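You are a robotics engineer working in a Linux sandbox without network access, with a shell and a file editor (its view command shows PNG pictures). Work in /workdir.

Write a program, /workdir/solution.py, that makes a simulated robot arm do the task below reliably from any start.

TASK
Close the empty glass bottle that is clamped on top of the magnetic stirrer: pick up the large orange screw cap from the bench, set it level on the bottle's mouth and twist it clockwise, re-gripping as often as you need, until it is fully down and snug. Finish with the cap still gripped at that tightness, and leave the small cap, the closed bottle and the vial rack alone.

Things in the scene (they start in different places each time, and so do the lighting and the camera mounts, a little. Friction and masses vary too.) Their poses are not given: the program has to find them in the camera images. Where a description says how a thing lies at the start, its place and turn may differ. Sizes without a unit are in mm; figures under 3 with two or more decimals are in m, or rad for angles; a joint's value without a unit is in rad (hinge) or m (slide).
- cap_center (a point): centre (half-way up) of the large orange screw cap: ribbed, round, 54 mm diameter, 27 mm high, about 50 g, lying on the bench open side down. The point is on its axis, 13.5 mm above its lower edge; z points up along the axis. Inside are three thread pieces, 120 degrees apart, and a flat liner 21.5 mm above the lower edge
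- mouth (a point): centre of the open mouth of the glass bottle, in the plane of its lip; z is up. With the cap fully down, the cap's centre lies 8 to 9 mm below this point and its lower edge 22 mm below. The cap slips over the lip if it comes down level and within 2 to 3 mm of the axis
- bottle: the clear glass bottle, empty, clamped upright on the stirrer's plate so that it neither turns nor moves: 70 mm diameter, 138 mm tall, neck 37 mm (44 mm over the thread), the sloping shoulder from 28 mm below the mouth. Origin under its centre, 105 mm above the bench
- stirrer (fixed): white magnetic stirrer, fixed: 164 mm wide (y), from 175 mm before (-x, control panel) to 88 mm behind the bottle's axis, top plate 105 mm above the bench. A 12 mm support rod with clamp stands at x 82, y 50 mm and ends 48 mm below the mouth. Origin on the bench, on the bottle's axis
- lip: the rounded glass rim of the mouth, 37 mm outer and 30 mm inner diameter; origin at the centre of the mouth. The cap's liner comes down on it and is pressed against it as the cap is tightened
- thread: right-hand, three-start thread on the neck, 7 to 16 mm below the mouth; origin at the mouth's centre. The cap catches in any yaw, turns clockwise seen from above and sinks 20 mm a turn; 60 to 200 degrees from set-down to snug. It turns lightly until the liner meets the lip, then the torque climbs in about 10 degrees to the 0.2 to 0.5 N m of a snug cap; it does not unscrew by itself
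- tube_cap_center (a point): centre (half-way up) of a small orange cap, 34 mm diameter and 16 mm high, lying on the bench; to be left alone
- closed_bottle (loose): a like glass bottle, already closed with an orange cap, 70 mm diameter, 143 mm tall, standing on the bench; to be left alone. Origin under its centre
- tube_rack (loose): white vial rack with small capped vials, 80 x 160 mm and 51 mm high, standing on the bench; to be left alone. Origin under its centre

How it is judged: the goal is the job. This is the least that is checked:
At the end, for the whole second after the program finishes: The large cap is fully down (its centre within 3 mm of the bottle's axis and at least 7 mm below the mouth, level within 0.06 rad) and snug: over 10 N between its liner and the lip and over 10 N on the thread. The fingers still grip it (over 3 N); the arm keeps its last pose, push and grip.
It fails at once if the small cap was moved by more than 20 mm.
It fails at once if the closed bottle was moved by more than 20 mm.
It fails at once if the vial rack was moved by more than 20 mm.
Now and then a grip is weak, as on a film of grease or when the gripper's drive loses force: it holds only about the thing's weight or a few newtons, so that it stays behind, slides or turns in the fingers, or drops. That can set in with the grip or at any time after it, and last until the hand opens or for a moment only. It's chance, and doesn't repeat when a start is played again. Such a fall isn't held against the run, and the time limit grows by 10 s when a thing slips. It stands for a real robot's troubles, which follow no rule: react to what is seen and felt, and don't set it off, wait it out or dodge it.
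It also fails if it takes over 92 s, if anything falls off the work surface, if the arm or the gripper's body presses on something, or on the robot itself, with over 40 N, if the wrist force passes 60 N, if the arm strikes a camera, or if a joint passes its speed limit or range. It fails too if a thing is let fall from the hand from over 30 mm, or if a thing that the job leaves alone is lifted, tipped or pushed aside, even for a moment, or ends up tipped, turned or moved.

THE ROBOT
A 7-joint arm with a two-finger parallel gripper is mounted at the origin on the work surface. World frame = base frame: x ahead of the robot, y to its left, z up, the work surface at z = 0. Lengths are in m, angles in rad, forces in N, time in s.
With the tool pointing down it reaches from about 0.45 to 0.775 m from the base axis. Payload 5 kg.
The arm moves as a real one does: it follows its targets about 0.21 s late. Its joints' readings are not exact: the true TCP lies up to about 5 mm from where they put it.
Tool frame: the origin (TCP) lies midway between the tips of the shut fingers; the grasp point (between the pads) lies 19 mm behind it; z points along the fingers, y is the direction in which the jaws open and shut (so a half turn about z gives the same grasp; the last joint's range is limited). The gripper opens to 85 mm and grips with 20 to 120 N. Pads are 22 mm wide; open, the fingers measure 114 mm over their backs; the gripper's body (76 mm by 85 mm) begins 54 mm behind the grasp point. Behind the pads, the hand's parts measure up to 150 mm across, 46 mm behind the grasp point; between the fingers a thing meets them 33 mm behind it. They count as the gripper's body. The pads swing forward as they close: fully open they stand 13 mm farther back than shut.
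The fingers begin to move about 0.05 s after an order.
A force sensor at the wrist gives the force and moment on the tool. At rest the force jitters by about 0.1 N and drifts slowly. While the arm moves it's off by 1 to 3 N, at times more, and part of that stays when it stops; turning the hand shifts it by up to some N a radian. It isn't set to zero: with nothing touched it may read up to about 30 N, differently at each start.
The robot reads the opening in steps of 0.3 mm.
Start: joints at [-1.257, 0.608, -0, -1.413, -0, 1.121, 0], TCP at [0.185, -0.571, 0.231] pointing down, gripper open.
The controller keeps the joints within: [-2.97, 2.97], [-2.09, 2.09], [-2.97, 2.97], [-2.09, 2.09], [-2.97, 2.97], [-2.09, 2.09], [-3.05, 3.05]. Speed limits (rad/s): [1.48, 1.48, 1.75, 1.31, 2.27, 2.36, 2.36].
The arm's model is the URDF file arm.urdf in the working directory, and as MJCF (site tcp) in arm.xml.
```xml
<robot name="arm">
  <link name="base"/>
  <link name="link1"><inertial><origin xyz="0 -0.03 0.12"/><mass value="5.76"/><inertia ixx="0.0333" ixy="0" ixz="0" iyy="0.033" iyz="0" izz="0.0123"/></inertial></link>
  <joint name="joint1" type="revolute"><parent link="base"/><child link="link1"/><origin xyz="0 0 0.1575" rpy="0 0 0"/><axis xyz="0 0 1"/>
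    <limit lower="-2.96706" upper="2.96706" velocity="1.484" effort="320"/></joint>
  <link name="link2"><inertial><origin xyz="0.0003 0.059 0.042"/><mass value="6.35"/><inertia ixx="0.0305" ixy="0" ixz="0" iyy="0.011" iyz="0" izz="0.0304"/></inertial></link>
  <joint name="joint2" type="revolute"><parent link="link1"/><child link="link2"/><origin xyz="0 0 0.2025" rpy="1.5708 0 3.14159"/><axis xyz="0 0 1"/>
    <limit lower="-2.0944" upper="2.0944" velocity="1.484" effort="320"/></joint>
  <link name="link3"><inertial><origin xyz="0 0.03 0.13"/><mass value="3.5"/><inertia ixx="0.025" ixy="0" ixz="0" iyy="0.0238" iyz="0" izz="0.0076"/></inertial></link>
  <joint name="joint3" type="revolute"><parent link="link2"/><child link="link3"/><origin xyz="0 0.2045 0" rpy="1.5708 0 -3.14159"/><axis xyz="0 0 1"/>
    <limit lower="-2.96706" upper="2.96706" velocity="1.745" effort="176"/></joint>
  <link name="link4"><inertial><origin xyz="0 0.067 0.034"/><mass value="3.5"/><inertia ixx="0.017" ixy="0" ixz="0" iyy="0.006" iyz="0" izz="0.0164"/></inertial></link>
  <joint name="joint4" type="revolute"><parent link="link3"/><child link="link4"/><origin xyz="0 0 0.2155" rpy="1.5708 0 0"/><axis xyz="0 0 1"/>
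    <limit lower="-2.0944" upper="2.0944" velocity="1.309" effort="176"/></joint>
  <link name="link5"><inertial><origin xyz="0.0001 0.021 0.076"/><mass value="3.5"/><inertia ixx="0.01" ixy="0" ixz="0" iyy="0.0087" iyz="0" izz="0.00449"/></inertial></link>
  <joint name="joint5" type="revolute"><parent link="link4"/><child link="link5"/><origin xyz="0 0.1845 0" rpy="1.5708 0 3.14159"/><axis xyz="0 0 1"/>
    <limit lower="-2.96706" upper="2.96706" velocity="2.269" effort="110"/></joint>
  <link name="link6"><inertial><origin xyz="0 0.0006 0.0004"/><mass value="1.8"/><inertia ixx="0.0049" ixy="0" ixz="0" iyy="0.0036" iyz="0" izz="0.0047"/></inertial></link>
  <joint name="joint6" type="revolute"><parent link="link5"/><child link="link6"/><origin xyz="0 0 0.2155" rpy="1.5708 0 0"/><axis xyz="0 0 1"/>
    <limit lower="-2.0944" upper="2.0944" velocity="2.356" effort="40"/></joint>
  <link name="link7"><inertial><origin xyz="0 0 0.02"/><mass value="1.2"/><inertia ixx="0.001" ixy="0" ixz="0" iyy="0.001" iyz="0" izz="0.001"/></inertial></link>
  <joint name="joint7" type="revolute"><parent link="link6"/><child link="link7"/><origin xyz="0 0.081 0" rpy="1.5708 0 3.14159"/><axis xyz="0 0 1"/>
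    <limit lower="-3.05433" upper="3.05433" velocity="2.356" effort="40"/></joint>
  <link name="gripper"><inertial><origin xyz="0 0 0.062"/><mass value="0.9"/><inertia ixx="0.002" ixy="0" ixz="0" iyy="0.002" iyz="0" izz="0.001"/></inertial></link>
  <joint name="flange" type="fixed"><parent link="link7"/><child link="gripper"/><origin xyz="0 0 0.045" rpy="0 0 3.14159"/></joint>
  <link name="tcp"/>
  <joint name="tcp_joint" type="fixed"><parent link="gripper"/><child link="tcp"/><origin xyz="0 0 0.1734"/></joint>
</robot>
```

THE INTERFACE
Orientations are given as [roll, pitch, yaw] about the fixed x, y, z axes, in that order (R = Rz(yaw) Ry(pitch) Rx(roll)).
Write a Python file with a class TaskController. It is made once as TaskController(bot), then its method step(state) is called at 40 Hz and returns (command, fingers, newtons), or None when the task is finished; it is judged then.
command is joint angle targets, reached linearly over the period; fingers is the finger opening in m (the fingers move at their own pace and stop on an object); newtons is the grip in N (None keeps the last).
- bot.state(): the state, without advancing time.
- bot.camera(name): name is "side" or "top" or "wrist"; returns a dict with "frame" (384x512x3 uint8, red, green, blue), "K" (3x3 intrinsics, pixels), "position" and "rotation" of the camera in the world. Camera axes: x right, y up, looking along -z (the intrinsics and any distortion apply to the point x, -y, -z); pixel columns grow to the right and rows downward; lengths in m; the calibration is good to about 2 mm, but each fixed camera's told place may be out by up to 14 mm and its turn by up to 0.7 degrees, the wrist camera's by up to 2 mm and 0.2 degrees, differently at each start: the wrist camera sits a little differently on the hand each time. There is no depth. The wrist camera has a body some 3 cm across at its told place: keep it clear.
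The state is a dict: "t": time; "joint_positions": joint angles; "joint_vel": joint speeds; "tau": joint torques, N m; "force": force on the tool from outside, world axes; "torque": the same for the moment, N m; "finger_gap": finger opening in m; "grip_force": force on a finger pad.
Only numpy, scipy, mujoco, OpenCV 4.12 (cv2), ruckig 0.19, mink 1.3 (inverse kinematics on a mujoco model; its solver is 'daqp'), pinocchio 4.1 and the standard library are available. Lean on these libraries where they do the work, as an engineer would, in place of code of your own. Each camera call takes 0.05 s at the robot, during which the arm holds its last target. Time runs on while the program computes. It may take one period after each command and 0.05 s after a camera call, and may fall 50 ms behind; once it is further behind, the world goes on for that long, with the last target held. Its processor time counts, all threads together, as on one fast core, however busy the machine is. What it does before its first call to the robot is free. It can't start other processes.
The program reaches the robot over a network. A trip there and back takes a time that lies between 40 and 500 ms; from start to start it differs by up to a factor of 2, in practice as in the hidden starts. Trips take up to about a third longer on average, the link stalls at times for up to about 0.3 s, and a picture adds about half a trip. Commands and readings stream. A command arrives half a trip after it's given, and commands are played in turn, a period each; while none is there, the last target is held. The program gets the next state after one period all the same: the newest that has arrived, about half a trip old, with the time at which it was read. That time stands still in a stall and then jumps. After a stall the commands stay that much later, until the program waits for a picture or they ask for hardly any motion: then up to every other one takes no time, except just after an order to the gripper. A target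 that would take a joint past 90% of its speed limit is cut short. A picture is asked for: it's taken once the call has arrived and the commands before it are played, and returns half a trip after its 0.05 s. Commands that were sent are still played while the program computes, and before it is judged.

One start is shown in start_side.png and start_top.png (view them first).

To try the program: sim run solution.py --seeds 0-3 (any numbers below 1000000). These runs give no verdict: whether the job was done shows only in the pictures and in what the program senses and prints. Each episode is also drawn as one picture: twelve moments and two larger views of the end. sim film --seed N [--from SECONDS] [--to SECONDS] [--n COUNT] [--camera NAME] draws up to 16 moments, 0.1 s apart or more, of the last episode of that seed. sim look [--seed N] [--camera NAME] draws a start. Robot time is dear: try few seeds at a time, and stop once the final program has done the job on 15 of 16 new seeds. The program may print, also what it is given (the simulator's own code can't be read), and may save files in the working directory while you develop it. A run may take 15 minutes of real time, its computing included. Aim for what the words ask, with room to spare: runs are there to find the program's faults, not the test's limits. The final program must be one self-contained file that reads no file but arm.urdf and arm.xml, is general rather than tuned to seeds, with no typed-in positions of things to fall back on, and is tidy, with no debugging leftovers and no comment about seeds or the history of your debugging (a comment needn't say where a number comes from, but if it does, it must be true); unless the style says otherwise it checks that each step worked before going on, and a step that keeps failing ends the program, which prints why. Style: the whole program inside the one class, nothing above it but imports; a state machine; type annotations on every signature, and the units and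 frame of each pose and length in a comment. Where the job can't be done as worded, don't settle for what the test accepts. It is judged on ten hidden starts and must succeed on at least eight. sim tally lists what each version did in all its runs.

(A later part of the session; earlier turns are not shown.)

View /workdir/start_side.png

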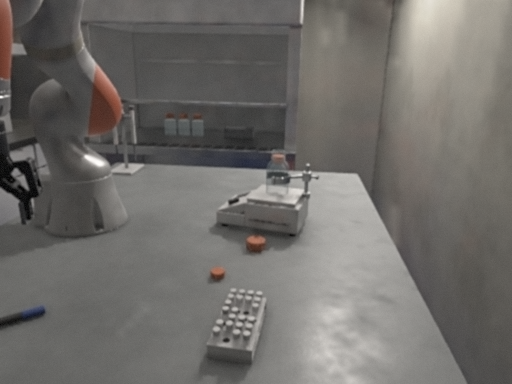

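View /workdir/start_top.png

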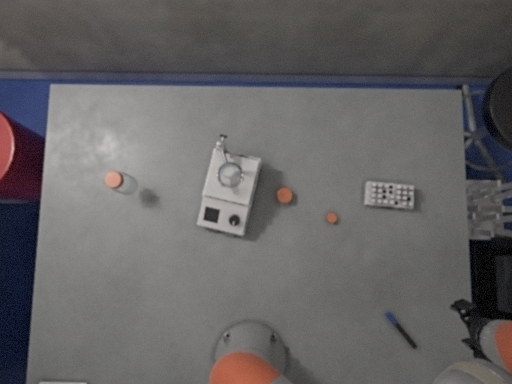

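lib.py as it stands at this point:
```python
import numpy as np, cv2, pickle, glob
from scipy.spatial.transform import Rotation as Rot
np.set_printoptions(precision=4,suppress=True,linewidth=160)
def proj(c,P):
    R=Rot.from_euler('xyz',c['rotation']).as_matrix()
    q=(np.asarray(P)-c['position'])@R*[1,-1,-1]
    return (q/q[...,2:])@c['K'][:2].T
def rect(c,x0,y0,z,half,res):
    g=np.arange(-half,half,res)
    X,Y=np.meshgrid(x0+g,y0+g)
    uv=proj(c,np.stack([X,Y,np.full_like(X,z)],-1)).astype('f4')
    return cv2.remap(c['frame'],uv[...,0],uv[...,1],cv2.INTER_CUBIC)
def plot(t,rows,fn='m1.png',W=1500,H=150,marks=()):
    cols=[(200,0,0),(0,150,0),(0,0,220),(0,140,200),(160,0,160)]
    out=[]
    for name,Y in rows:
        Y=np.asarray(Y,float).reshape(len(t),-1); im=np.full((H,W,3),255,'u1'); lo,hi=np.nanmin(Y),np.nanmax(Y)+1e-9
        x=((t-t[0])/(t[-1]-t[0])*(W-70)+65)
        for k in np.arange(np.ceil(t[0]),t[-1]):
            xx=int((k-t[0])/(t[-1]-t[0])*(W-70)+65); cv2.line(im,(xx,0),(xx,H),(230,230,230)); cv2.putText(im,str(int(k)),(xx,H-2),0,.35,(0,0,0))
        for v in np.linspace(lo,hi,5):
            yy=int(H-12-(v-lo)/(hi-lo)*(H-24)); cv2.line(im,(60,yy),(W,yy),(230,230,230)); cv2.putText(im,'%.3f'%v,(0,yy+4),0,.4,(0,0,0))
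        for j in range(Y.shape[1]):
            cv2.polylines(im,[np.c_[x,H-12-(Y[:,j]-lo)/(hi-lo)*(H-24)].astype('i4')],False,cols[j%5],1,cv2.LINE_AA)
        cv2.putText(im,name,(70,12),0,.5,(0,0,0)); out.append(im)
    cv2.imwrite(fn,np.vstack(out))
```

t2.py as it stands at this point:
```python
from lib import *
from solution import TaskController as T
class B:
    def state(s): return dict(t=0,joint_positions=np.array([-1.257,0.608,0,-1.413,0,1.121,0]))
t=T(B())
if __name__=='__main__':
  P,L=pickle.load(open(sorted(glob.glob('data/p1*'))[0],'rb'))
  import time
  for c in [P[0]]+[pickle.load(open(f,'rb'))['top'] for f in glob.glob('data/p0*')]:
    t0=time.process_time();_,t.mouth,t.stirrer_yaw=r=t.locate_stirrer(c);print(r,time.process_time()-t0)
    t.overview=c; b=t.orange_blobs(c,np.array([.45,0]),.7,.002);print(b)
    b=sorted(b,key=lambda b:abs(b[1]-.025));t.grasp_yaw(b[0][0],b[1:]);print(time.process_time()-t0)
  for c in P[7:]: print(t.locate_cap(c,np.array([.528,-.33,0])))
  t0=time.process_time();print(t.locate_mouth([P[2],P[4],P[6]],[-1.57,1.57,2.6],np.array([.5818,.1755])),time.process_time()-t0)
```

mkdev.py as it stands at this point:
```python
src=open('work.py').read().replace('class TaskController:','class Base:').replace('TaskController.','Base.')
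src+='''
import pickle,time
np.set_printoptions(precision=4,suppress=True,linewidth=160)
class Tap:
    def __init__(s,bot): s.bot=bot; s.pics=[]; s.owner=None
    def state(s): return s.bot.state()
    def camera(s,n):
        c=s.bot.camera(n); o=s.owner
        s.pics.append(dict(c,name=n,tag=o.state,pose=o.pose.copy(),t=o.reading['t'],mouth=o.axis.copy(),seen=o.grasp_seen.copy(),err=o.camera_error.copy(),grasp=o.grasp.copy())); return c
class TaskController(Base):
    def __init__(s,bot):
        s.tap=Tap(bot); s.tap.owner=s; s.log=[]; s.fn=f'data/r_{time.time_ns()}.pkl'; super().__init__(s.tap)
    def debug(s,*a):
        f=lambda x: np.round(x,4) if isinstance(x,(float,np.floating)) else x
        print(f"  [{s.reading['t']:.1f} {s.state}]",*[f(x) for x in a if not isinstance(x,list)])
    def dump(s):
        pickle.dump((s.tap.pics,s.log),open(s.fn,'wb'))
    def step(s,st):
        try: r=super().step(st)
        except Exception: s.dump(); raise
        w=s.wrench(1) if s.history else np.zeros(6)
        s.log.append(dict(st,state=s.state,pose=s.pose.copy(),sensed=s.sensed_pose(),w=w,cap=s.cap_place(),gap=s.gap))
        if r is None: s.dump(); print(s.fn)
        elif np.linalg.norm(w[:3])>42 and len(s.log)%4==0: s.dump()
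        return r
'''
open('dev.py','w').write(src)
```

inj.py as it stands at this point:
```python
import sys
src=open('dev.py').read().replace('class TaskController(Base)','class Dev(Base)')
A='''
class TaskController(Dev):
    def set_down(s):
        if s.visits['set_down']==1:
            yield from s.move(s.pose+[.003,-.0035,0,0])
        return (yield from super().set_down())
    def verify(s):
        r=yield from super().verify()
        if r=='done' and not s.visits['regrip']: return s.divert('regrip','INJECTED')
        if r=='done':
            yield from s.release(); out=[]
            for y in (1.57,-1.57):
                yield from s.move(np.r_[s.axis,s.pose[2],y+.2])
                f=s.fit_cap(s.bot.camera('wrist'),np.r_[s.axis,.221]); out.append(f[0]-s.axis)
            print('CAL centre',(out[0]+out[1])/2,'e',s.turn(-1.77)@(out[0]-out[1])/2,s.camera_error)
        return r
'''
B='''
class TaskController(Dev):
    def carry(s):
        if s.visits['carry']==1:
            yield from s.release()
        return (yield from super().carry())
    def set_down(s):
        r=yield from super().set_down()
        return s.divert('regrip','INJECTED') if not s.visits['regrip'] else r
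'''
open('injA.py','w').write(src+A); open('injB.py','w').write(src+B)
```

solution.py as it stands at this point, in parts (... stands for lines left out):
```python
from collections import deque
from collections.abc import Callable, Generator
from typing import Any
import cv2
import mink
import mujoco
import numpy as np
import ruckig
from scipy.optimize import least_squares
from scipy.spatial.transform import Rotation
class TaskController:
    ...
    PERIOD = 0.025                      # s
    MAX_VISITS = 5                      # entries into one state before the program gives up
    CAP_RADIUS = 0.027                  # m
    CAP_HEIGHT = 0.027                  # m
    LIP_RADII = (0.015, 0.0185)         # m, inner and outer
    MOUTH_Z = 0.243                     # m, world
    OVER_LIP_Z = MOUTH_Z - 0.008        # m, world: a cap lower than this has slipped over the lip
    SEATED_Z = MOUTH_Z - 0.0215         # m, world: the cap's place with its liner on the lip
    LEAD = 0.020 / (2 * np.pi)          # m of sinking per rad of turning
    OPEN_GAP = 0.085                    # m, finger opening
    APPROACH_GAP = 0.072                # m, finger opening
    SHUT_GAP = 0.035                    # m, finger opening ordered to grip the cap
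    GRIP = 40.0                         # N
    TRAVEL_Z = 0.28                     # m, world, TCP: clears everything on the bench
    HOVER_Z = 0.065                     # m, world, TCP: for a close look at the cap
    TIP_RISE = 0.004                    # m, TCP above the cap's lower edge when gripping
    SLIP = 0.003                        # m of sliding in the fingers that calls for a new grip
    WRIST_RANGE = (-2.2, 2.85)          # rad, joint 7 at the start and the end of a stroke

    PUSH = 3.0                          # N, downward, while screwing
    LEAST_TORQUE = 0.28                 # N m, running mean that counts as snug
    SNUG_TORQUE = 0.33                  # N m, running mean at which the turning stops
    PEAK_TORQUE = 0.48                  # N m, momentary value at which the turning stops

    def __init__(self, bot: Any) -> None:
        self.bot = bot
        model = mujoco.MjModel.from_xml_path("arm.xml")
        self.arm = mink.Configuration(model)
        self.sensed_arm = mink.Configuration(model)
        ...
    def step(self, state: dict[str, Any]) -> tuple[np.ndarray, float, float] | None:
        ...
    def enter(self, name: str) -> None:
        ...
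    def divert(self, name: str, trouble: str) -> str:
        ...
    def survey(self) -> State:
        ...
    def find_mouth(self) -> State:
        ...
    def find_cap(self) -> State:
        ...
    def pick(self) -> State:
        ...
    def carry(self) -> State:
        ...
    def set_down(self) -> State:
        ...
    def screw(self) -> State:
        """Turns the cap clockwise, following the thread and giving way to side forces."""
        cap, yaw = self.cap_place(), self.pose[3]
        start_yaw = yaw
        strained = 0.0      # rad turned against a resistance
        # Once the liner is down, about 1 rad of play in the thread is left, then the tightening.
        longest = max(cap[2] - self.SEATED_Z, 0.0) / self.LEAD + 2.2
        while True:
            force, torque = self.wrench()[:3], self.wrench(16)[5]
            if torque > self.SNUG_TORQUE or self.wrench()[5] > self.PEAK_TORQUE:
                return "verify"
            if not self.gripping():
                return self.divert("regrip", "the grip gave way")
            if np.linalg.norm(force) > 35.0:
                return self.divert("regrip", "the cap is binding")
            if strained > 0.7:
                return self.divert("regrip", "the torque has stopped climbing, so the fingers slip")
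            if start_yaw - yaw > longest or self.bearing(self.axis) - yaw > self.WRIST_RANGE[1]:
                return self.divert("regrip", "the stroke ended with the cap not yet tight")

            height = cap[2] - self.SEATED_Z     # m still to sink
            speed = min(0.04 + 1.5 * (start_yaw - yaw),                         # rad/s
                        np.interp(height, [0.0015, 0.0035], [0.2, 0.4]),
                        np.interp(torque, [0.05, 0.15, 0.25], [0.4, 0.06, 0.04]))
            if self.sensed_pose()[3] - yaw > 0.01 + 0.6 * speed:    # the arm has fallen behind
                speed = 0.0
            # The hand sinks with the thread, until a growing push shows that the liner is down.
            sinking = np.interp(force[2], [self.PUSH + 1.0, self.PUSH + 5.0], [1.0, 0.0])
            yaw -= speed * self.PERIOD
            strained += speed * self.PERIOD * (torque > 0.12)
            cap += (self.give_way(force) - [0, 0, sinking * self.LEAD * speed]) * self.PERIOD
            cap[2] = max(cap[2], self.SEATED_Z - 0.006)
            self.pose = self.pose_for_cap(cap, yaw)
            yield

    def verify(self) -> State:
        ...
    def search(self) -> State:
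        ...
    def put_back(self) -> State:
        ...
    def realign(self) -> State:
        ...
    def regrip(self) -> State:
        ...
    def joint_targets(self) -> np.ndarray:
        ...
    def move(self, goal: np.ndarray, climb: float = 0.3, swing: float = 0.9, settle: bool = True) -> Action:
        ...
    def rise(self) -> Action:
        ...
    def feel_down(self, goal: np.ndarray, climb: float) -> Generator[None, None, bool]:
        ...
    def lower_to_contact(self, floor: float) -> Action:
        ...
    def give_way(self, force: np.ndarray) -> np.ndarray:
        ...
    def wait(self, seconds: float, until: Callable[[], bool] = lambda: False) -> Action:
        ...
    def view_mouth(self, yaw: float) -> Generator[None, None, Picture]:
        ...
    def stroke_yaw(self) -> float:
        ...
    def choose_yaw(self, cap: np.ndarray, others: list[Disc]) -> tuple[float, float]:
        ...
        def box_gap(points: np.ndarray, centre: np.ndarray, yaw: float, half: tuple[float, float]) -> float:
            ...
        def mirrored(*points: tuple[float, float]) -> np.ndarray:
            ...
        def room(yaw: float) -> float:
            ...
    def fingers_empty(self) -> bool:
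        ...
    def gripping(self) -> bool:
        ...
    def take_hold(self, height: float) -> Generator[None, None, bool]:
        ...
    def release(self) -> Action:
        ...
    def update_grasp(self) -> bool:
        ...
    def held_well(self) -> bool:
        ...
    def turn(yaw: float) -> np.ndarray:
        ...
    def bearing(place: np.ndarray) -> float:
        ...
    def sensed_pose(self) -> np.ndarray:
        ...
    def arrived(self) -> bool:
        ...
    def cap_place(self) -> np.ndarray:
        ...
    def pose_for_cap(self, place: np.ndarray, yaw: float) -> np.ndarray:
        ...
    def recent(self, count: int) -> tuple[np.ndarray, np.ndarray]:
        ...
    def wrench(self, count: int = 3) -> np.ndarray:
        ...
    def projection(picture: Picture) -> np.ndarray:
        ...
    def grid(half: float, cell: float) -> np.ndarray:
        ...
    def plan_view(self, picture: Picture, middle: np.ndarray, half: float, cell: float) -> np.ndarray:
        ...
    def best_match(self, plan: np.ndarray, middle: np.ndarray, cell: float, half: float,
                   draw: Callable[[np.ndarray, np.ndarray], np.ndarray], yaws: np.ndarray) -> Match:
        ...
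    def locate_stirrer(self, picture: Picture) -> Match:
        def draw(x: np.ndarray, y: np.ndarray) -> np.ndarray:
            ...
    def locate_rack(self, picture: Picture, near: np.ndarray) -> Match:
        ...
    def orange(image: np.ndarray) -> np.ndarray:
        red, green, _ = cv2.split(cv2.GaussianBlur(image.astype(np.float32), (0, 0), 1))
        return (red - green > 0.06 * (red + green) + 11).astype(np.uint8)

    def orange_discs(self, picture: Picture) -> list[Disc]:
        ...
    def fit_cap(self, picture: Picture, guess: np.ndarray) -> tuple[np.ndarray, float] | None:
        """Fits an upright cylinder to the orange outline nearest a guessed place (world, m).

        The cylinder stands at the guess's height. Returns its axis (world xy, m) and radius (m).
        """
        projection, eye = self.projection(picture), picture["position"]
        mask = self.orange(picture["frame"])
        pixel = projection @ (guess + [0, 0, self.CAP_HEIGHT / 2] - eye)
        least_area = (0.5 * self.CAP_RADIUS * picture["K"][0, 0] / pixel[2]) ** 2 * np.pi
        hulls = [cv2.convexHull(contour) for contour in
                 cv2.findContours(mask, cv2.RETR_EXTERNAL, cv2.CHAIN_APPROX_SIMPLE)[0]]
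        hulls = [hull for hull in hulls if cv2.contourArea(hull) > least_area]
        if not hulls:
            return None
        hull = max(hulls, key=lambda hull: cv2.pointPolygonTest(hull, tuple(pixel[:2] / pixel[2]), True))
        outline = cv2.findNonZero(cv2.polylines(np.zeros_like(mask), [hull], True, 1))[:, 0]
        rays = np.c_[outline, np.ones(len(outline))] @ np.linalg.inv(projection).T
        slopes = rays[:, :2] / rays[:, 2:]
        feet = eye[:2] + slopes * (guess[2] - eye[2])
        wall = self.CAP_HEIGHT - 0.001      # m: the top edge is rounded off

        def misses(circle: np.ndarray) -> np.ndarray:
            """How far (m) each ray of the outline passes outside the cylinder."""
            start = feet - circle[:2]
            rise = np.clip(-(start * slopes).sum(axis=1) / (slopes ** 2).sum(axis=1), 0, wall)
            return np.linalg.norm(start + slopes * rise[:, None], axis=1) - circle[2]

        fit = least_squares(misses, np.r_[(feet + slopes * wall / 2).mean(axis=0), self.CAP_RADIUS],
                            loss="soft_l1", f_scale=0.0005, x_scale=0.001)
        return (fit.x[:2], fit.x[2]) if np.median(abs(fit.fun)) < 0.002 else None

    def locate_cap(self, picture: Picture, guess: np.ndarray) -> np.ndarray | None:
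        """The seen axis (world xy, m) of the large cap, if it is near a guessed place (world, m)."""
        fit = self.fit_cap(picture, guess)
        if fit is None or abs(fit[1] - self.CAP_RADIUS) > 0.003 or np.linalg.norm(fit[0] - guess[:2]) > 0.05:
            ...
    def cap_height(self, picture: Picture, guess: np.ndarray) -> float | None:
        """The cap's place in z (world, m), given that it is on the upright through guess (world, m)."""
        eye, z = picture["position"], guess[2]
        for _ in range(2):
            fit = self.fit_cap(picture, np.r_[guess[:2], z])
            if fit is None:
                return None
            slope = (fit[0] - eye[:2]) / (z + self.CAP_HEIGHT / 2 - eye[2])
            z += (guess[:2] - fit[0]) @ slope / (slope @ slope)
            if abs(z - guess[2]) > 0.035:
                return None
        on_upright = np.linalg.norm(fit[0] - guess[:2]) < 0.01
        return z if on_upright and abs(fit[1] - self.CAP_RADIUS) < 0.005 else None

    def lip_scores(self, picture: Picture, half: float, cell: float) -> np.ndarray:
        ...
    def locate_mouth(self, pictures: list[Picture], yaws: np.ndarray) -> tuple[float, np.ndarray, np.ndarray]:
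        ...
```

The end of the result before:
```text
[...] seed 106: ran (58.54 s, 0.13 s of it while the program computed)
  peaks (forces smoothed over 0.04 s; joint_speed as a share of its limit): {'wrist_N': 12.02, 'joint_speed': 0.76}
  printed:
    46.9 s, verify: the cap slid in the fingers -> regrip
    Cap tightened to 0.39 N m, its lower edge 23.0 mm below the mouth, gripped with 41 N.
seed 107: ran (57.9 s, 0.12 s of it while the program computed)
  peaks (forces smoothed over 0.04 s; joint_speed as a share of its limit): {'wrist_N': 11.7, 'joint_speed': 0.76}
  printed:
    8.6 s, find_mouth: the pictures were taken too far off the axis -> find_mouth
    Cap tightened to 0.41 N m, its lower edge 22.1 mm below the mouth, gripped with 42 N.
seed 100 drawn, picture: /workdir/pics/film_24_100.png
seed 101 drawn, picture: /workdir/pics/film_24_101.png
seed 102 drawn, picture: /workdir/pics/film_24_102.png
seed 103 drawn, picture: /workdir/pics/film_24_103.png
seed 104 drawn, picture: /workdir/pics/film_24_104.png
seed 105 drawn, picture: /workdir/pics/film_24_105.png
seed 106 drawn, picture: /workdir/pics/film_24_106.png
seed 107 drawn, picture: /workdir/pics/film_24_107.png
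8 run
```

```bash
cd /workdir; sim film --seed 106 --from 28 --to 58 --n 16 --camera wrist; sim run dev.py --seeds 102,106; cat > tq.py <<'E'
from lib import *
import sys
for k,f in enumerate(sorted(glob.glob('data/r_*'))[-int(sys.argv[1]):]):
    P,L=pickle.load(open(f,'rb')); tv=[l['t'] for l in L if l['state']=='verify'][0]; L=[l for l in L if tv-6<l['t']<tv+1.5]
    G=lambda k:np.array([l[k] for l in L]); T=G('w')[:,5]
    plot(G('t'),[(f,np.c_[T,np.convolve(T,np.ones(16)/16)[:len(T)],[.3*(l['state']=='verify') for l in L]]),('lead deg',np.degrees(G('sensed')[:,3]-G('pose')[:,3]))],fn=f'tq{k}.png',H=180)
cv2.imwrite('m1.png',np.vstack([cv2.imread(f'tq{k}.png') for k in range(int(sys.argv[1]))]))
E
python tq.py 2; ls -t pics | head -4
```

View /workdir/m1.png

```text
picture: /workdir/pics/part_0_106.png
seed 102: ran (46.38 s, 0.08 s of it while the program computed)
  peaks (forces smoothed over 0.04 s; joint_speed as a share of its limit): {'wrist_N': 11.22, 'joint_speed': 0.76}
  printed:
      [8.9 find_mouth] 0.8046 [-0.014  -0.0036] [ 0.002  -0.0004]
      [8.9 find_cap] 0.6986 [ 0.5008 -0.4346] 3.0
      [8.9 find_cap] 0.4368 0.04
      [16.7 pick] [ 0.0005  0.     -0.004 ] [ 0.0025 -0.0006]
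      [17.7 pick] slide 0.0001
      [21.7 carry] slide 0.0
      [29.9 set_down] [0.532  0.1444 0.2238] [ 0.0929 -0.2133  4.0427 -0.0116 -0.0005 -0.0245]
      [29.9 set_down] slide 0.0007
      [44.6 verify] slide 0.0008
      [45.0 verify] 0.4068 [-1.2888  0.5956  3.2653  0.234   0.2751  0.3625] 0.3551
    Cap tightened to 0.41 N m, its lower edge 22.3 mm below the mouth, gripped with 42 N.
    data/r_1799220942065244513.pkl
seed 106: ran (58.78 s, 0.07 s of it while the program computed)
  peaks (forces smoothed over 0.04 s; joint_speed as a share of its limit): {'wrist_N': 12.0, 'joint_speed': 0.76}
  printed:
      [8.5 find_mouth] 0.7198 [0.     0.0132] [-0.0008 -0.0008]
      [8.5 find_cap] 0.8077 [ 0.515  -0.4407] 2.8
      [8.5 find_cap] -0.2626 0.04
      [16.7 pick] [-0.0002  0.     -0.004 ] [-0.001  -0.0012]
      [17.7 pick] slide -0.0001
      [22.3 carry] slide -0.0012
      [29.4 set_down] [0.598  0.0692 0.228 ] [-0.0025  0.4473  4.3216  0.0131 -0.0169 -0.0189]
      [29.4 set_down] slide -0.0006
      [47.4 verify] slide 0.0038
    47.4 s, verify: the cap slid in the fingers -> regrip
      [51.2 regrip] 0.2197
      [57.0 verify] slide -0.0006
      [57.4 verify] 0.4596 [ 2.5099  1.1536  3.7156  0.27   -0.66    0.4516] 0.4444
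    Cap tightened to 0.46 N m, its lower edge 23.1 mm below the mouth, gripped with 41 N.
    data/r_1799220942019934470.pkl
seed 102 drawn, picture: /workdir/pics/film_26_102.png
seed 106 drawn, picture: /workdir/pics/film_26_106.png
2 run
film_26_106.png
film_26_102.png
part_0_106.png
film_24_107.png
```

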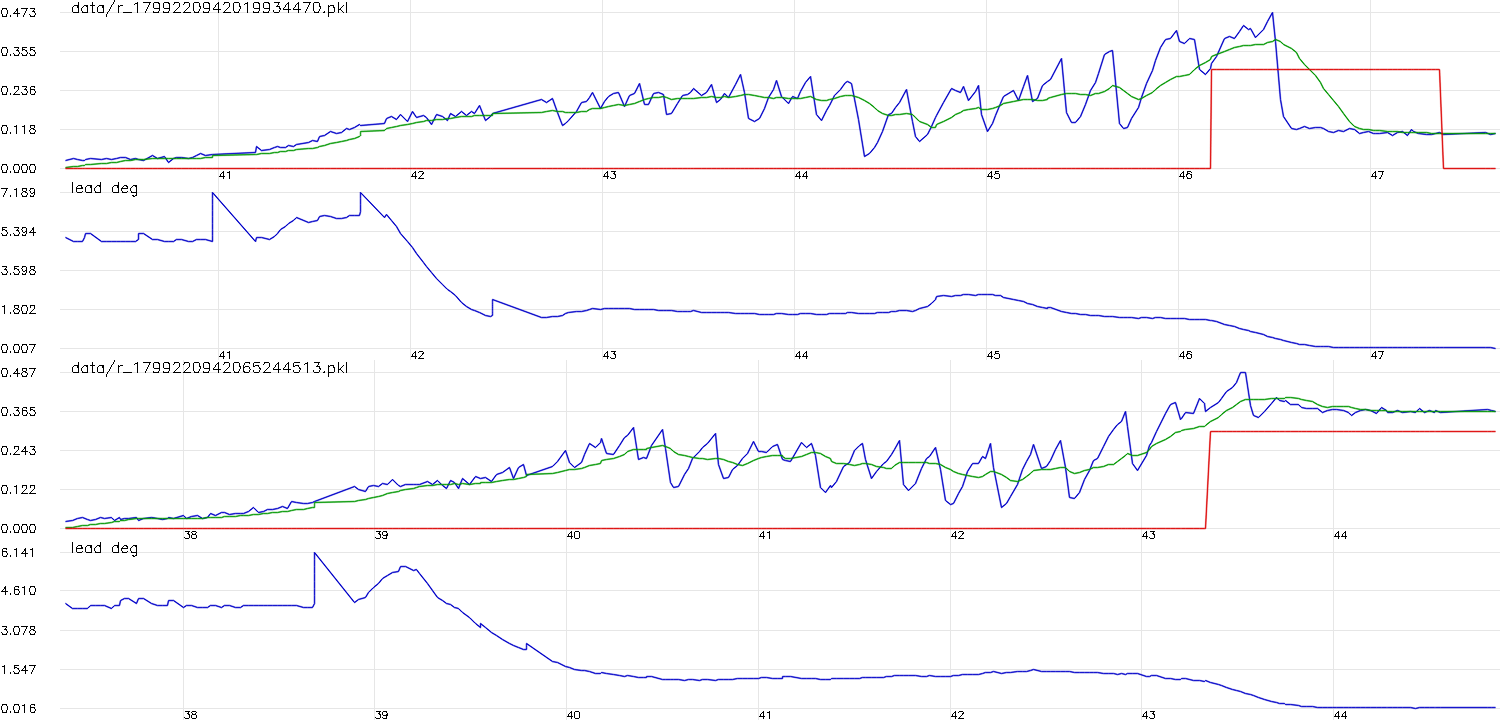

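```bash
cd /workdir; python - <<'E'
from t2 import *
P,L=pickle.load(open('data/r_1799220942019934470.pkl','rb'))
o=[];o2=[]
for c in [P[6],P[8],P[10],P[-1]]:
    v=c['frame'][...,::-1].copy(); m=t.orange(c['frame']); cv2.drawContours(v,cv2.findContours(m,0,1)[0],-1,(0,255,0))
    o.append(cv2.resize(v[180:384,170:360],None,fx=2.3,fy=2.3))
    f=cv2.GaussianBlur(c['frame'].astype('f4'),(0,0),1); o2.append(cv2.resize(np.dstack([np.clip((f[...,0]-f[...,1])*8,0,255)]*3)[180:384,170:360],None,fx=2.3,fy=2.3))
cv2.imwrite('m2.png',np.vstack([np.hstack(o),np.hstack(o2).astype('u1')]))
E
```

View /workdir/m2.png

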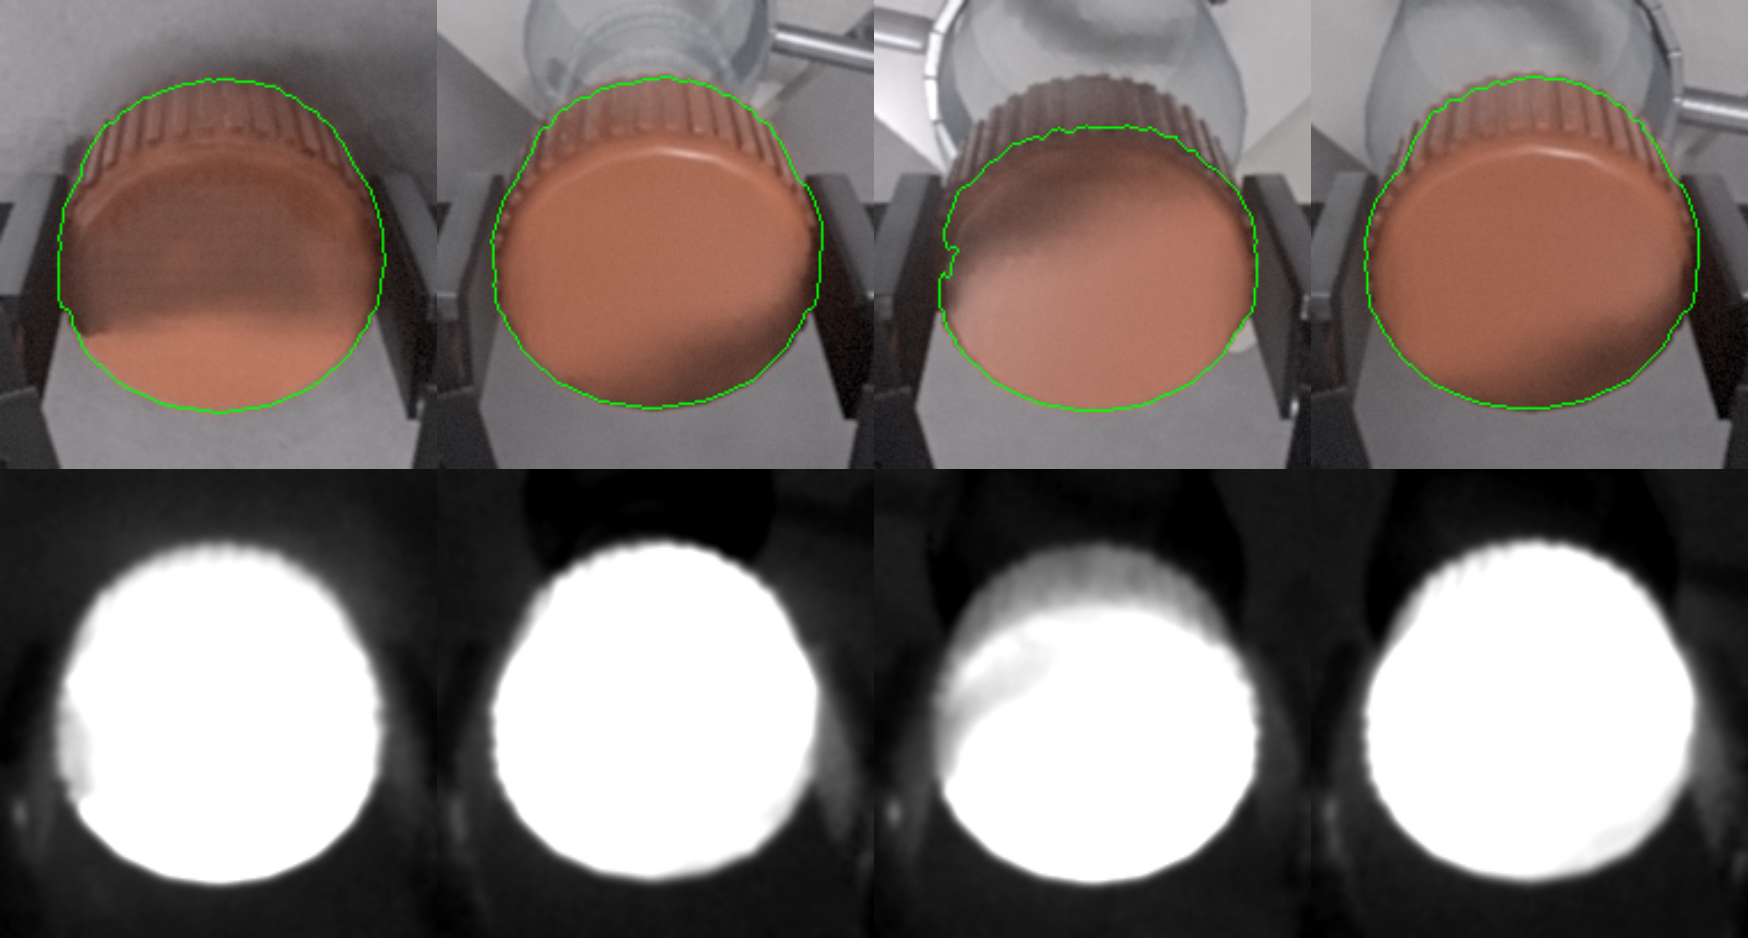

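```bash
cd /workdir; cp work.py old.py; python - <<'E'
import re
s=open('work.py').read()
def rep(a,b):
    global s
    assert s.count(a)==1,a
    s=s.replace(a,b)
rep("0.06 * (red + green) + 11","0.04 * (red + green) + 11")
rep("""        return (fit.x[:2], fit.x[2]) if np.median(abs(fit.fun)) < 0.002 else None
""","""        if np.median(abs(fit.fun)) > 0.002:
            return None
        # Glare can rob the ribbed side of its colour, so the axis is taken from the far rim alone.
        away = fit.x[:2] - eye[:2]
        far = (feet + slopes * wall - fit.x[:2]) @ away > 0.2 * self.CAP_RADIUS * np.linalg.norm(away)
        rim = self.CAP_RADIUS - 0.0006      # m: the rim lies inside the ribs
        axis = least_squares(lambda centre: misses(np.r_[centre, rim])[far], fit.x[:2], **options).x
        return axis, fit.x[2]
""")
rep("""        fit = least_squares(misses, np.r_[(feet + slopes * wall / 2).mean(axis=0), self.CAP_RADIUS],
                            loss="soft_l1", f_scale=0.0005, x_scale=0.001)
""","""        options = {"loss": "soft_l1", "f_scale": 0.0005, "x_scale": 0.001}
        fit = least_squares(misses, np.r_[(feet + slopes * wall / 2).mean(axis=0), self.CAP_RADIUS], **options)
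""")
rep("slope = (fit[0] - eye[:2]) / (z + self.CAP_HEIGHT / 2 - eye[2])",
    "away = fit[0] - eye[:2]\n            far_rim = away * (1 + self.CAP_RADIUS / np.linalg.norm(away))\n            slope = far_rim / (z + self.CAP_HEIGHT - eye[2])")
# tightening
rep("        strained = 0.0      # rad turned against a resistance\n","        strained = 0.0      # rad turned against a resistance\n        tightening = False\n")
rep("""self.PEAK_TORQUE:
                return "verify"
""","""self.PEAK_TORQUE:
                # Take back the part of the ordered turn that the arm has not begun yet.
                self.pose = self.pose_for_cap(cap, (yaw + self.sensed_pose()[3]) / 2)
                return "verify"
""")
rep("""                        np.interp(torque, [0.05, 0.15, 0.25], [0.4, 0.06, 0.04]))
""","""                        0.04 if tightening else np.interp(torque, [0.05, 0.15], [0.4, 0.06]))
""")
rep("            height = cap[2] - self.SEATED_Z ","            tightening = tightening or torque > 0.18\n            height = cap[2] - self.SEATED_Z ")
rep("PEAK_TORQUE = 0.48","PEAK_TORQUE = 0.45")
open('work.py','w').write(s)
E
cat > t5.py <<'E'
from lib import *
import old,work
from t2 import B
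for M in (old,work):
  t=M.TaskController(B()); t.debug=lambda *a:None; print(M.__name__)
  for f in sorted(glob.glob('data/r_*'))[1:]:
    P,L=pickle.load(open(f,'rb')); C=[c for c in P if c['tag']=='pick']
    if len(C)<3: continue
    e=C[0]['err']; h=lambda c,z:t.turn(-c['pose'][3])@(t.fit_cap(c,np.r_[c['pose'][:2],z])[0]-c['pose'][:2])
    seen=h(C[1],0); hov=t.fit_cap(C[0],np.r_[C[0]['pose'][:2],0])[0]-t.fit_cap(C[1],np.r_[C[1]['pose'][:2],0])[0]
    sl=[]
    for c in [C[2]]+[c for c in P if c['tag'] in('carry','set_down','verify')][:3]:
        z=c['pose'][2]-.004; r=t.cap_height(c,np.r_[c['pose'][:2]+t.turn(c['pose'][3])@seen,z]); sl.append(np.nan if r is None else r-z)
    rg=[round(1e3*t.cap_height(c,np.r_[c['mouth']+t.turn(c['pose'][3])@e,.23]),1) for c in P if c['tag']=='regrip' and c['pose'][2]>.26]
    print(np.round(1e3*(seen-e),1),np.round(1e3*t.turn(-C[0]['pose'][3])@hov,1),np.round(1e3*np.array(sl),1),rg,[round(1e3*r) for _,r in t.orange_discs(P[0])])
E
python t5.py
```

```text
old
[ 0.3 -0.4] [0.1 0.4] [-0.3  0.   0.3  0.6] [] [19, 28, 28]
[ 0.1 -0.4] [0.3 0.4] [-0.5  0.   0.2  0.4] [] [27, 16, 30]
[-0.2 -0.3] [0.6 0.4] [-0.4 -0.   0.  -0.3] [np.float64(223.0)] [19, 28, 31]
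[-0.3 -0.7] [0.6 0.7] [-0.6  0.6  0.7 -1.1] [np.float64(227.5), np.float64(227.3)] [28, 18, 30]
[-0.3 -0.1] [0.3 0.1] [-0.6  0.4  0.7 -0.5] [] [18, 27, 30]
[-0.6  0. ] [ 0.6 -0. ] [-0.8 -0.2  0.3 -0.7] [] [18, 27, 30]
[-0.2 -0.3] [0.2 0.3] [-0.6  0.4  0.8  0.2] [] [19, 27, 30]
[-0.4 -0.8] [0.4 0.8] [-0.6  0.   0.3  0.1] [] [28, 19, 31]
[-0.1  0.2] [ 0.1 -0.2] [-0.8 -0.3 -0.1  0.1] [] [19, 27, 20]
[-0.4 -0.1] [0.4 0.1] [-0.9 -0.1  0.1 -0.8] [] [18, 27, 30]
[-0.2 -0.4] [0.2 0.4] [-0.6 -0.7 -0.4  3.9] [np.float64(219.7)] [27, 18, 15]
[ 0.5 -0.2] [-0.5  0.2] [-0.4  0.6  0.9  0.8] [] [27, 17, 31]
work
[ 0.2 -0.6] [-0.2  0.3] [-0.2 -0.8 -0.7 -0.3] [] [19, 28, 31]
[-0.4 -0.5] [0.5 0.6] [-0.5 -0.6 -0.5 -0.6] [] [27, 18, 30]
[-0.8 -0.4] [0.3 0.5] [-0.4 -0.5 -0.5 -0.9] [np.float64(222.3)] [20, 28, 31]
[-1.  -0.7] [0.7 0.8] [-0.6 -0.4 -0.5 -1.6] [np.float64(227.4), np.float64(227.3)] [28, 19, 30]
[-0.2 -0.2] [0.4 0.1] [-0.6 -0.5 -0.3 -0.5] [] [19, 27, 30]
[-1.2  0. ] [ 1. -0.] [-0.6 -0.8 -0.7 -1.4] [] [19, 27, 30]
[ 0.1 -0.3] [0.1 0.5] [-0.5 -0.6 -0.3 -1. ] [] [19, 28, 31]
[-0.4 -0.7] [0.5 0.9] [-0.5 -0.6 -0.6 -1.1] [] [28, 20, 31]
[0.4 0.4] [-0.1 -0.2] [-0.8 -0.9 -0.8 -0.7] [] [19, 27, 30]
[-0.5 -0. ] [0.6 0.1] [-0.7 -0.9 -0.9 -1.5] [] [18, 27, 30]
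[-0.1 -0.3] [0.1 0.4] [-0.4 -0.9 -0.9 -0.2] [np.float64(219.0)] [28, 18, 27]
[ 1.3 -0.3] [-0.6  0.2] [-0.4 -0.2 -0.2 -0.3] [] [28, 19, 31]
```

```bash
cd /workdir; python - <<'E'
import re
s=open('work.py').read()
s=s.replace("        tightening = False\n","        tightening = False  # once the torque has begun to climb, the turning stays slow\n")
open('work.py','w').write(s)
open('solution.py','w').write(re.sub(r"^ *self\.debug\(.*\n","",s,flags=re.M))
E
python mkdev.py; sim run solution.py --seeds 200-207 | grep -v drawn
```

```text
seed 200: ran (68.96 s, 0.2 s of it while the program computed)
  peaks (forces smoothed over 0.04 s; joint_speed as a share of its limit): {'wrist_N': 12.6, 'joint_speed': 0.76}
  printed:
    8.5 s, find_mouth: the pictures were taken too far off the axis -> find_mouth
    25.9 s, pick: the fingers have no firm hold -> pick
    30.8 s, pick: the fingers have no firm hold -> pick
    Cap tightened to 0.38 N m, its lower edge 22.2 mm below the mouth, gripped with 42 N.
seed 201: ran (54.87 s, 0.16 s of it while the program computed)
  peaks (forces smoothed over 0.04 s; joint_speed as a share of its limit): {'wrist_N': 15.45, 'joint_speed': 0.76}
  printed:
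    18.2 s, pick: the fingers have no firm hold -> pick
    Cap tightened to 0.37 N m, its lower edge 21.9 mm below the mouth, gripped with 42 N.
seed 202: ran (46.91 s, 0.14 s of it while the program computed)
  peaks (forces smoothed over 0.04 s; joint_speed as a share of its limit): {'wrist_N': 12.02, 'joint_speed': 0.76}
  printed:
    Cap tightened to 0.38 N m, its lower edge 22.1 mm below the mouth, gripped with 42 N.
seed 203: ran (50.07 s, 0.15 s of it while the program computed)
  peaks (forces smoothed over 0.04 s; joint_speed as a share of its limit): {'wrist_N': 14.97, 'joint_speed': 0.76}
  printed:
    Cap tightened to 0.36 N m, its lower edge 21.8 mm below the mouth, gripped with 42 N.
seed 204: ran (49.73 s, 0.12 s of it while the program computed)
  peaks (forces smoothed over 0.04 s; joint_speed as a share of its limit): {'wrist_N': 14.27, 'joint_speed': 0.76}
  printed:
    Cap tightened to 0.43 N m, its lower edge 21.6 mm below the mouth, gripped with 42 N.
seed 205: ran (47.28 s, 0.14 s of it while the program computed)
  peaks (forces smoothed over 0.04 s; joint_speed as a share of its limit): {'wrist_N': 13.53, 'joint_speed': 0.76}
  printed:
    Cap tightened to 0.38 N m, its lower edge 21.8 mm below the mouth, gripped with 42 N.
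seed 206: ran (48.64 s, 0.07 s of it while the program computed)
  peaks (forces smoothed over 0.04 s; joint_speed as a share of its limit): {'wrist_N': 11.15, 'joint_speed': 0.76}
  printed:
    Cap tightened to 0.39 N m, its lower edge 22.2 mm below the mouth, gripped with 42 N.
seed 207: ran (49.32 s, 0.12 s of it while the program computed)
  peaks (forces smoothed over 0.04 s; joint_speed as a share of its limit): {'wrist_N': 12.06, 'joint_speed': 0.76}
  printed:
    Cap tightened to 0.34 N m, its lower edge 22.5 mm below the mouth, gripped with 42 N.
8 run
```

```bash
cd /workdir; python - <<'E'
src=open('dev.py').read().replace('class TaskController(Base)','class Dev(Base)')
open('injC.py','w').write(src+'''
class TaskController(Dev):
    def take_hold(s,h):
        r=yield from super().take_hold(h)
        print('hold',r,s.reading['finger_gap'],[round(l['grip_force']) for l in s.log[-30:]],s.reading['grip_force'],s.fit_cap(s.tap.pics[-1],np.r_[s.pose[:2],h]))
        return r
    def carry(s):
        yield
        return 'done'
''')
E
sim run injC.py --seeds 200-201 | grep -v drawn
```

```text
seed 200: ran (27.95 s, 0.06 s of it while the program computed)
  peaks (forces smoothed over 0.04 s; joint_speed as a share of its limit): {'wrist_N': 12.62, 'joint_speed': 0.76}
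  printed:
      [8.4 find_mouth] 0.831 [0.0128 0.0156] [0.0008 0.    ]
    8.4 s, find_mouth: the pictures were taken too far off the axis -> find_mouth
      [16.9 find_mouth] 0.8319 [-0.0004  0.    ] [0.0008 0.    ]
      [16.9 find_cap] 0.7828 [ 0.5193 -0.4809] 0.0
      [16.9 find_cap] 2.0546 0.04
    hold True 0.05332 [0, 0, 0, 0, 0, 0, 0, 0, 0, 0, 0, 0, 0, 0, 0, 0, 24, 39, 39, 40, 40, 40, 40, 40, 40, 40, 40, 40, 40, 40] 39.64780711568892 (array([ 0.5026, -0.3087]), np.float64(0.026001631054938537))
      [25.2 pick] [ 0.0001  0.     -0.004 ] [ 0.0009 -0.0004]
      [26.3 pick] slide -0.0003
    data/r_1799221234439368585.pkl
seed 201: ran (20.5 s, 0.12 s of it while the program computed)
  peaks (forces smoothed over 0.04 s; joint_speed as a share of its limit): {'wrist_N': 14.44, 'joint_speed': 0.76}
  printed:
      [9.2 find_mouth] 0.8032 [ 0.004  -0.0024] [0. 0.]
      [9.2 find_cap] 0.4842 [ 0.4891 -0.1559] 2.3
      [9.2 find_cap] 2.3174 0.04
    hold True 0.05332 [0, 0, 0, 0, 0, 0, 0, 0, 0, 0, 0, 0, 0, 0, 0, 0, 0, 0, 1, 21, 38, 39, 39, 39, 39, 39, 39, 39, 39, 39] 39.245669301599264 (array([ 0.5133, -0.1543]), np.float64(0.026087615412195776))
      [17.5 pick] [ 0.     0.    -0.004] [ 0.     -0.0003]
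      [18.7 pick] slide -0.0001
    data/r_1799221234453893875.pkl
2 run
```

```bash
cd /workdir; sim run solution.py --seeds 208-215 | grep -v drawn; python - <<'E'
import cv2,glob,numpy as np,os
o=[]
for s in range(200,216):
    f=[f for f in sorted(glob.glob(f'pics/film_*_{s}.png'),key=os.path.getmtime)][0]
    a=cv2.resize(cv2.imread(f)[675:],(600,225)); cv2.putText(a,str(s),(240,20),0,.6,(0,255,255),2); o.append(a)
o+=[o[0]*0]*2
cv2.imwrite('m2.png',np.vstack([np.hstack(o[i:i+3]) for i in range(0,18,3)]))
E
sim tally
```

View /workdir/m2.png

```text
seed 208: ran (49.02 s, 0.17 s of it while the program computed)
  peaks (forces smoothed over 0.04 s; joint_speed as a share of its limit): {'wrist_N': 12.5, 'joint_speed': 0.76}
  printed:
    Cap tightened to 0.39 N m, its lower edge 21.8 mm below the mouth, gripped with 43 N.
seed 209: ran (56.58 s, 0.22 s of it while the program computed)
  peaks (forces smoothed over 0.04 s; joint_speed as a share of its limit): {'wrist_N': 12.17, 'joint_speed': 0.76}
  printed:
    8.6 s, find_mouth: the pictures were taken too far off the axis -> find_mouth
    Cap tightened to 0.35 N m, its lower edge 22.7 mm below the mouth, gripped with 42 N.
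seed 210: ran (56.63 s, 0.13 s of it while the program computed)
  peaks (forces smoothed over 0.04 s; joint_speed as a share of its limit): {'wrist_N': 10.74, 'joint_speed': 0.76}
  printed:
    8.7 s, find_mouth: the pictures were taken too far off the axis -> find_mouth
    Cap tightened to 0.34 N m, its lower edge 22.3 mm below the mouth, gripped with 42 N.
seed 211: ran (57.1 s, 0.23 s of it while the program computed)
  peaks (forces smoothed over 0.04 s; joint_speed as a share of its limit): {'wrist_N': 13.62, 'joint_speed': 0.76}
  printed:
    8.9 s, find_mouth: the pictures were taken too far off the axis -> find_mouth
    Cap tightened to 0.33 N m, its lower edge 22.3 mm below the mouth, gripped with 42 N.
seed 212: ran (50.43 s, 0.16 s of it while the program computed)
  peaks (forces smoothed over 0.04 s; joint_speed as a share of its limit): {'wrist_N': 10.63, 'joint_speed': 0.76}
  printed:
    Cap tightened to 0.34 N m, its lower edge 22.2 mm below the mouth, gripped with 42 N.
seed 213: ran (64.92 s, 0.07 s of it while the program computed)
  peaks (forces smoothed over 0.04 s; joint_speed as a share of its limit): {'wrist_N': 11.68, 'joint_speed': 0.76}
  printed:
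    18.3 s, pick: the cap did not come up firmly -> put_back
    41.1 s, set_down: the cap slid in the fingers -> regrip
    Cap tightened to 0.43 N m, its lower edge 22.3 mm below the mouth, gripped with 42 N.
seed 214: ran (51.1 s, 0.09 s of it while the program computed)
  peaks (forces smoothed over 0.04 s; joint_speed as a share of its limit): {'wrist_N': 13.15, 'joint_speed': 0.76}
  printed:
    Cap tightened to 0.42 N m, its lower edge 22.1 mm below the mouth, gripped with 42 N.
seed 215: ran (49.41 s, 0.08 s of it while the program computed)
  peaks (forces smoothed over 0.04 s; joint_speed as a share of its limit): {'wrist_N': 12.41, 'joint_speed': 0.76}
  printed:
    Cap tightened to 0.34 N m, its lower edge 22.0 mm below the mouth, gripped with 42 N.
8 run
version 1, probe0.py: 2 runs, on seeds 1-2; peak wrist force 0 N, highest fall 0 mm, largest shift of a thing to be left alone 0 mm
version 2, probe1.py: 2 runs, on seeds 5-6; peak wrist force 75 N, highest fall 0 mm, largest shift of a thing to be left alone 1 mm
version 3, dev.py: 1 runs, on seeds 5; peak wrist force 25 N, highest fall 0 mm, largest shift of a thing to be left alone 0 mm
version 4, dev.py: 3 runs, on seeds 2,6,9; peak wrist force 11 N, highest fall 0 mm, largest shift of a thing to be left alone 0 mm
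version 5, injA.py: 1 runs, on seeds 9; peak wrist force 18 N, highest fall 0 mm, largest shift of a thing to be left alone 0 mm
version 6, injB.py: 1 runs, on seeds 3; peak wrist force 11 N, highest fall 5 mm, largest shift of a thing to be left alone 0 mm
version 7, dev.py: 6 runs, on seeds 20-25; peak wrist force 17 N, highest fall 0 mm, largest shift of a thing to be left alone 0 mm
version 8, solution.py: 8 runs, on seeds 100-107; peak wrist force 15 N, highest fall 0 mm, largest shift of a thing to be left alone 0 mm
version 9, dev.py: 2 runs, on seeds 102,106; peak wrist force 12 N, highest fall 0 mm, largest shift of a thing to be left alone 0 mm
version 10, solution.py as it stands: 16 runs, on seeds 200-215; peak wrist force 15 N, highest fall 0 mm, largest shift of a thing to be left alone 0 mm
version 11, injC.py: 2 runs, on seeds 200-201; peak wrist force 14 N, highest fall 0 mm, largest shift of a thing to be left alone 0 mm
```

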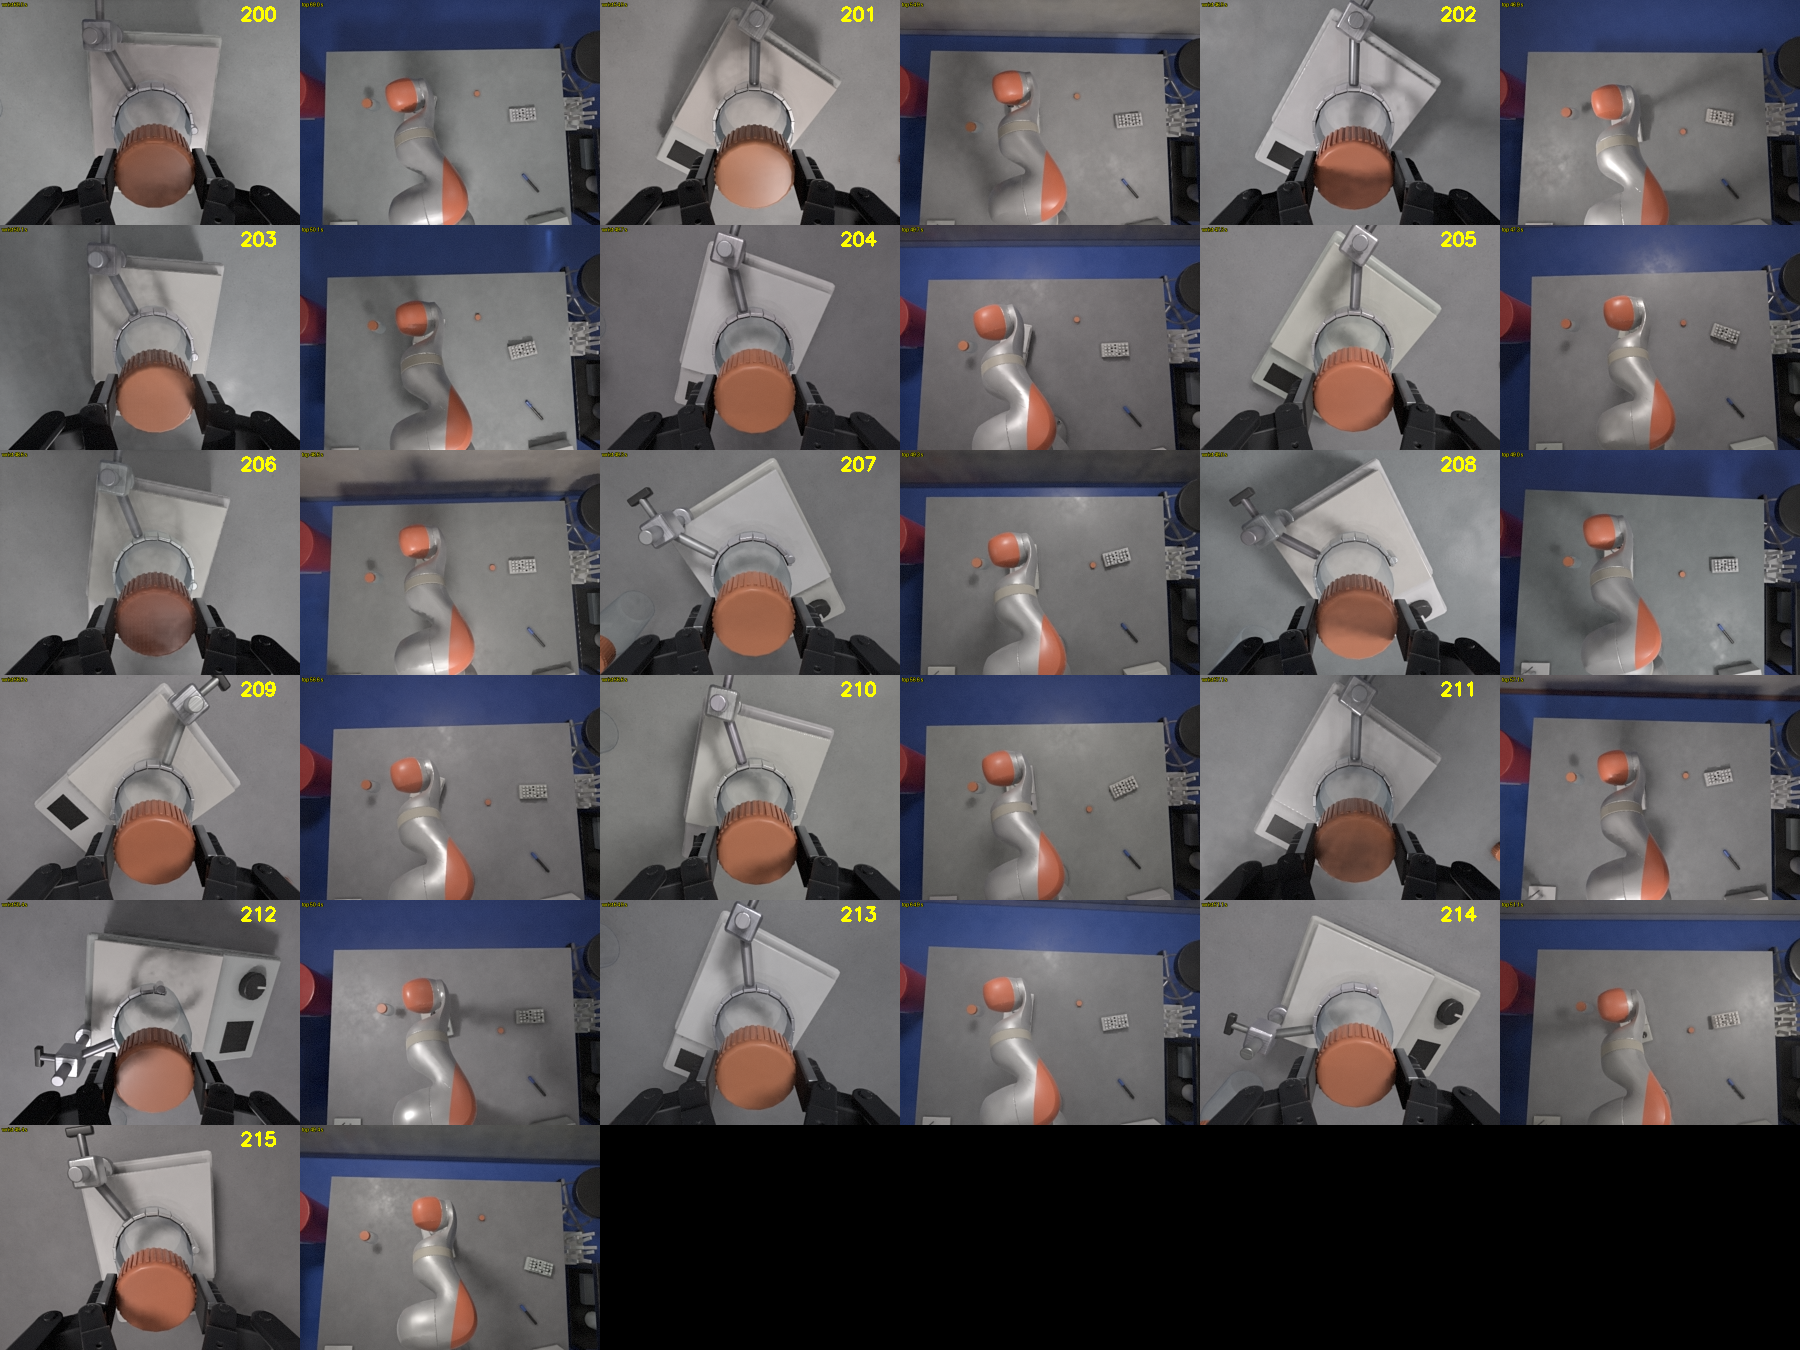

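```bash
cd /workdir; mkdir -p dev && mv probe*.py dev.py inj*.py mkdev.py lib.py t?.py tq* show.py old.py work.py m?.png data dev/; rm -rf __pycache__; python - <<'E'
import ast,re
s=open('solution.py').read(); t=ast.parse(s)
print([type(n).__name__ for n in t.body])
print('unannotated:',[f.name for f in ast.walk(t) if isinstance(f,ast.FunctionDef) and (f.returns is None or any(a.annotation is None and a.arg!='self' for a in f.args.args))])
print('leftovers:',re.findall(r'(?i)debug|seed|pickle|open\(',s), len(s.splitlines()))
E
ls
```

```text
['ImportFrom', 'ImportFrom', 'ImportFrom', 'Import', 'Import', 'Import', 'Import', 'Import', 'ImportFrom', 'ImportFrom', 'ClassDef']
unannotated: []
leftovers: [] 695
arm.urdf
arm.xml
dev
pics
solution.py
start_side.png
start_top.png
mv: cannot stat 'tq.py': No such file or directory
```

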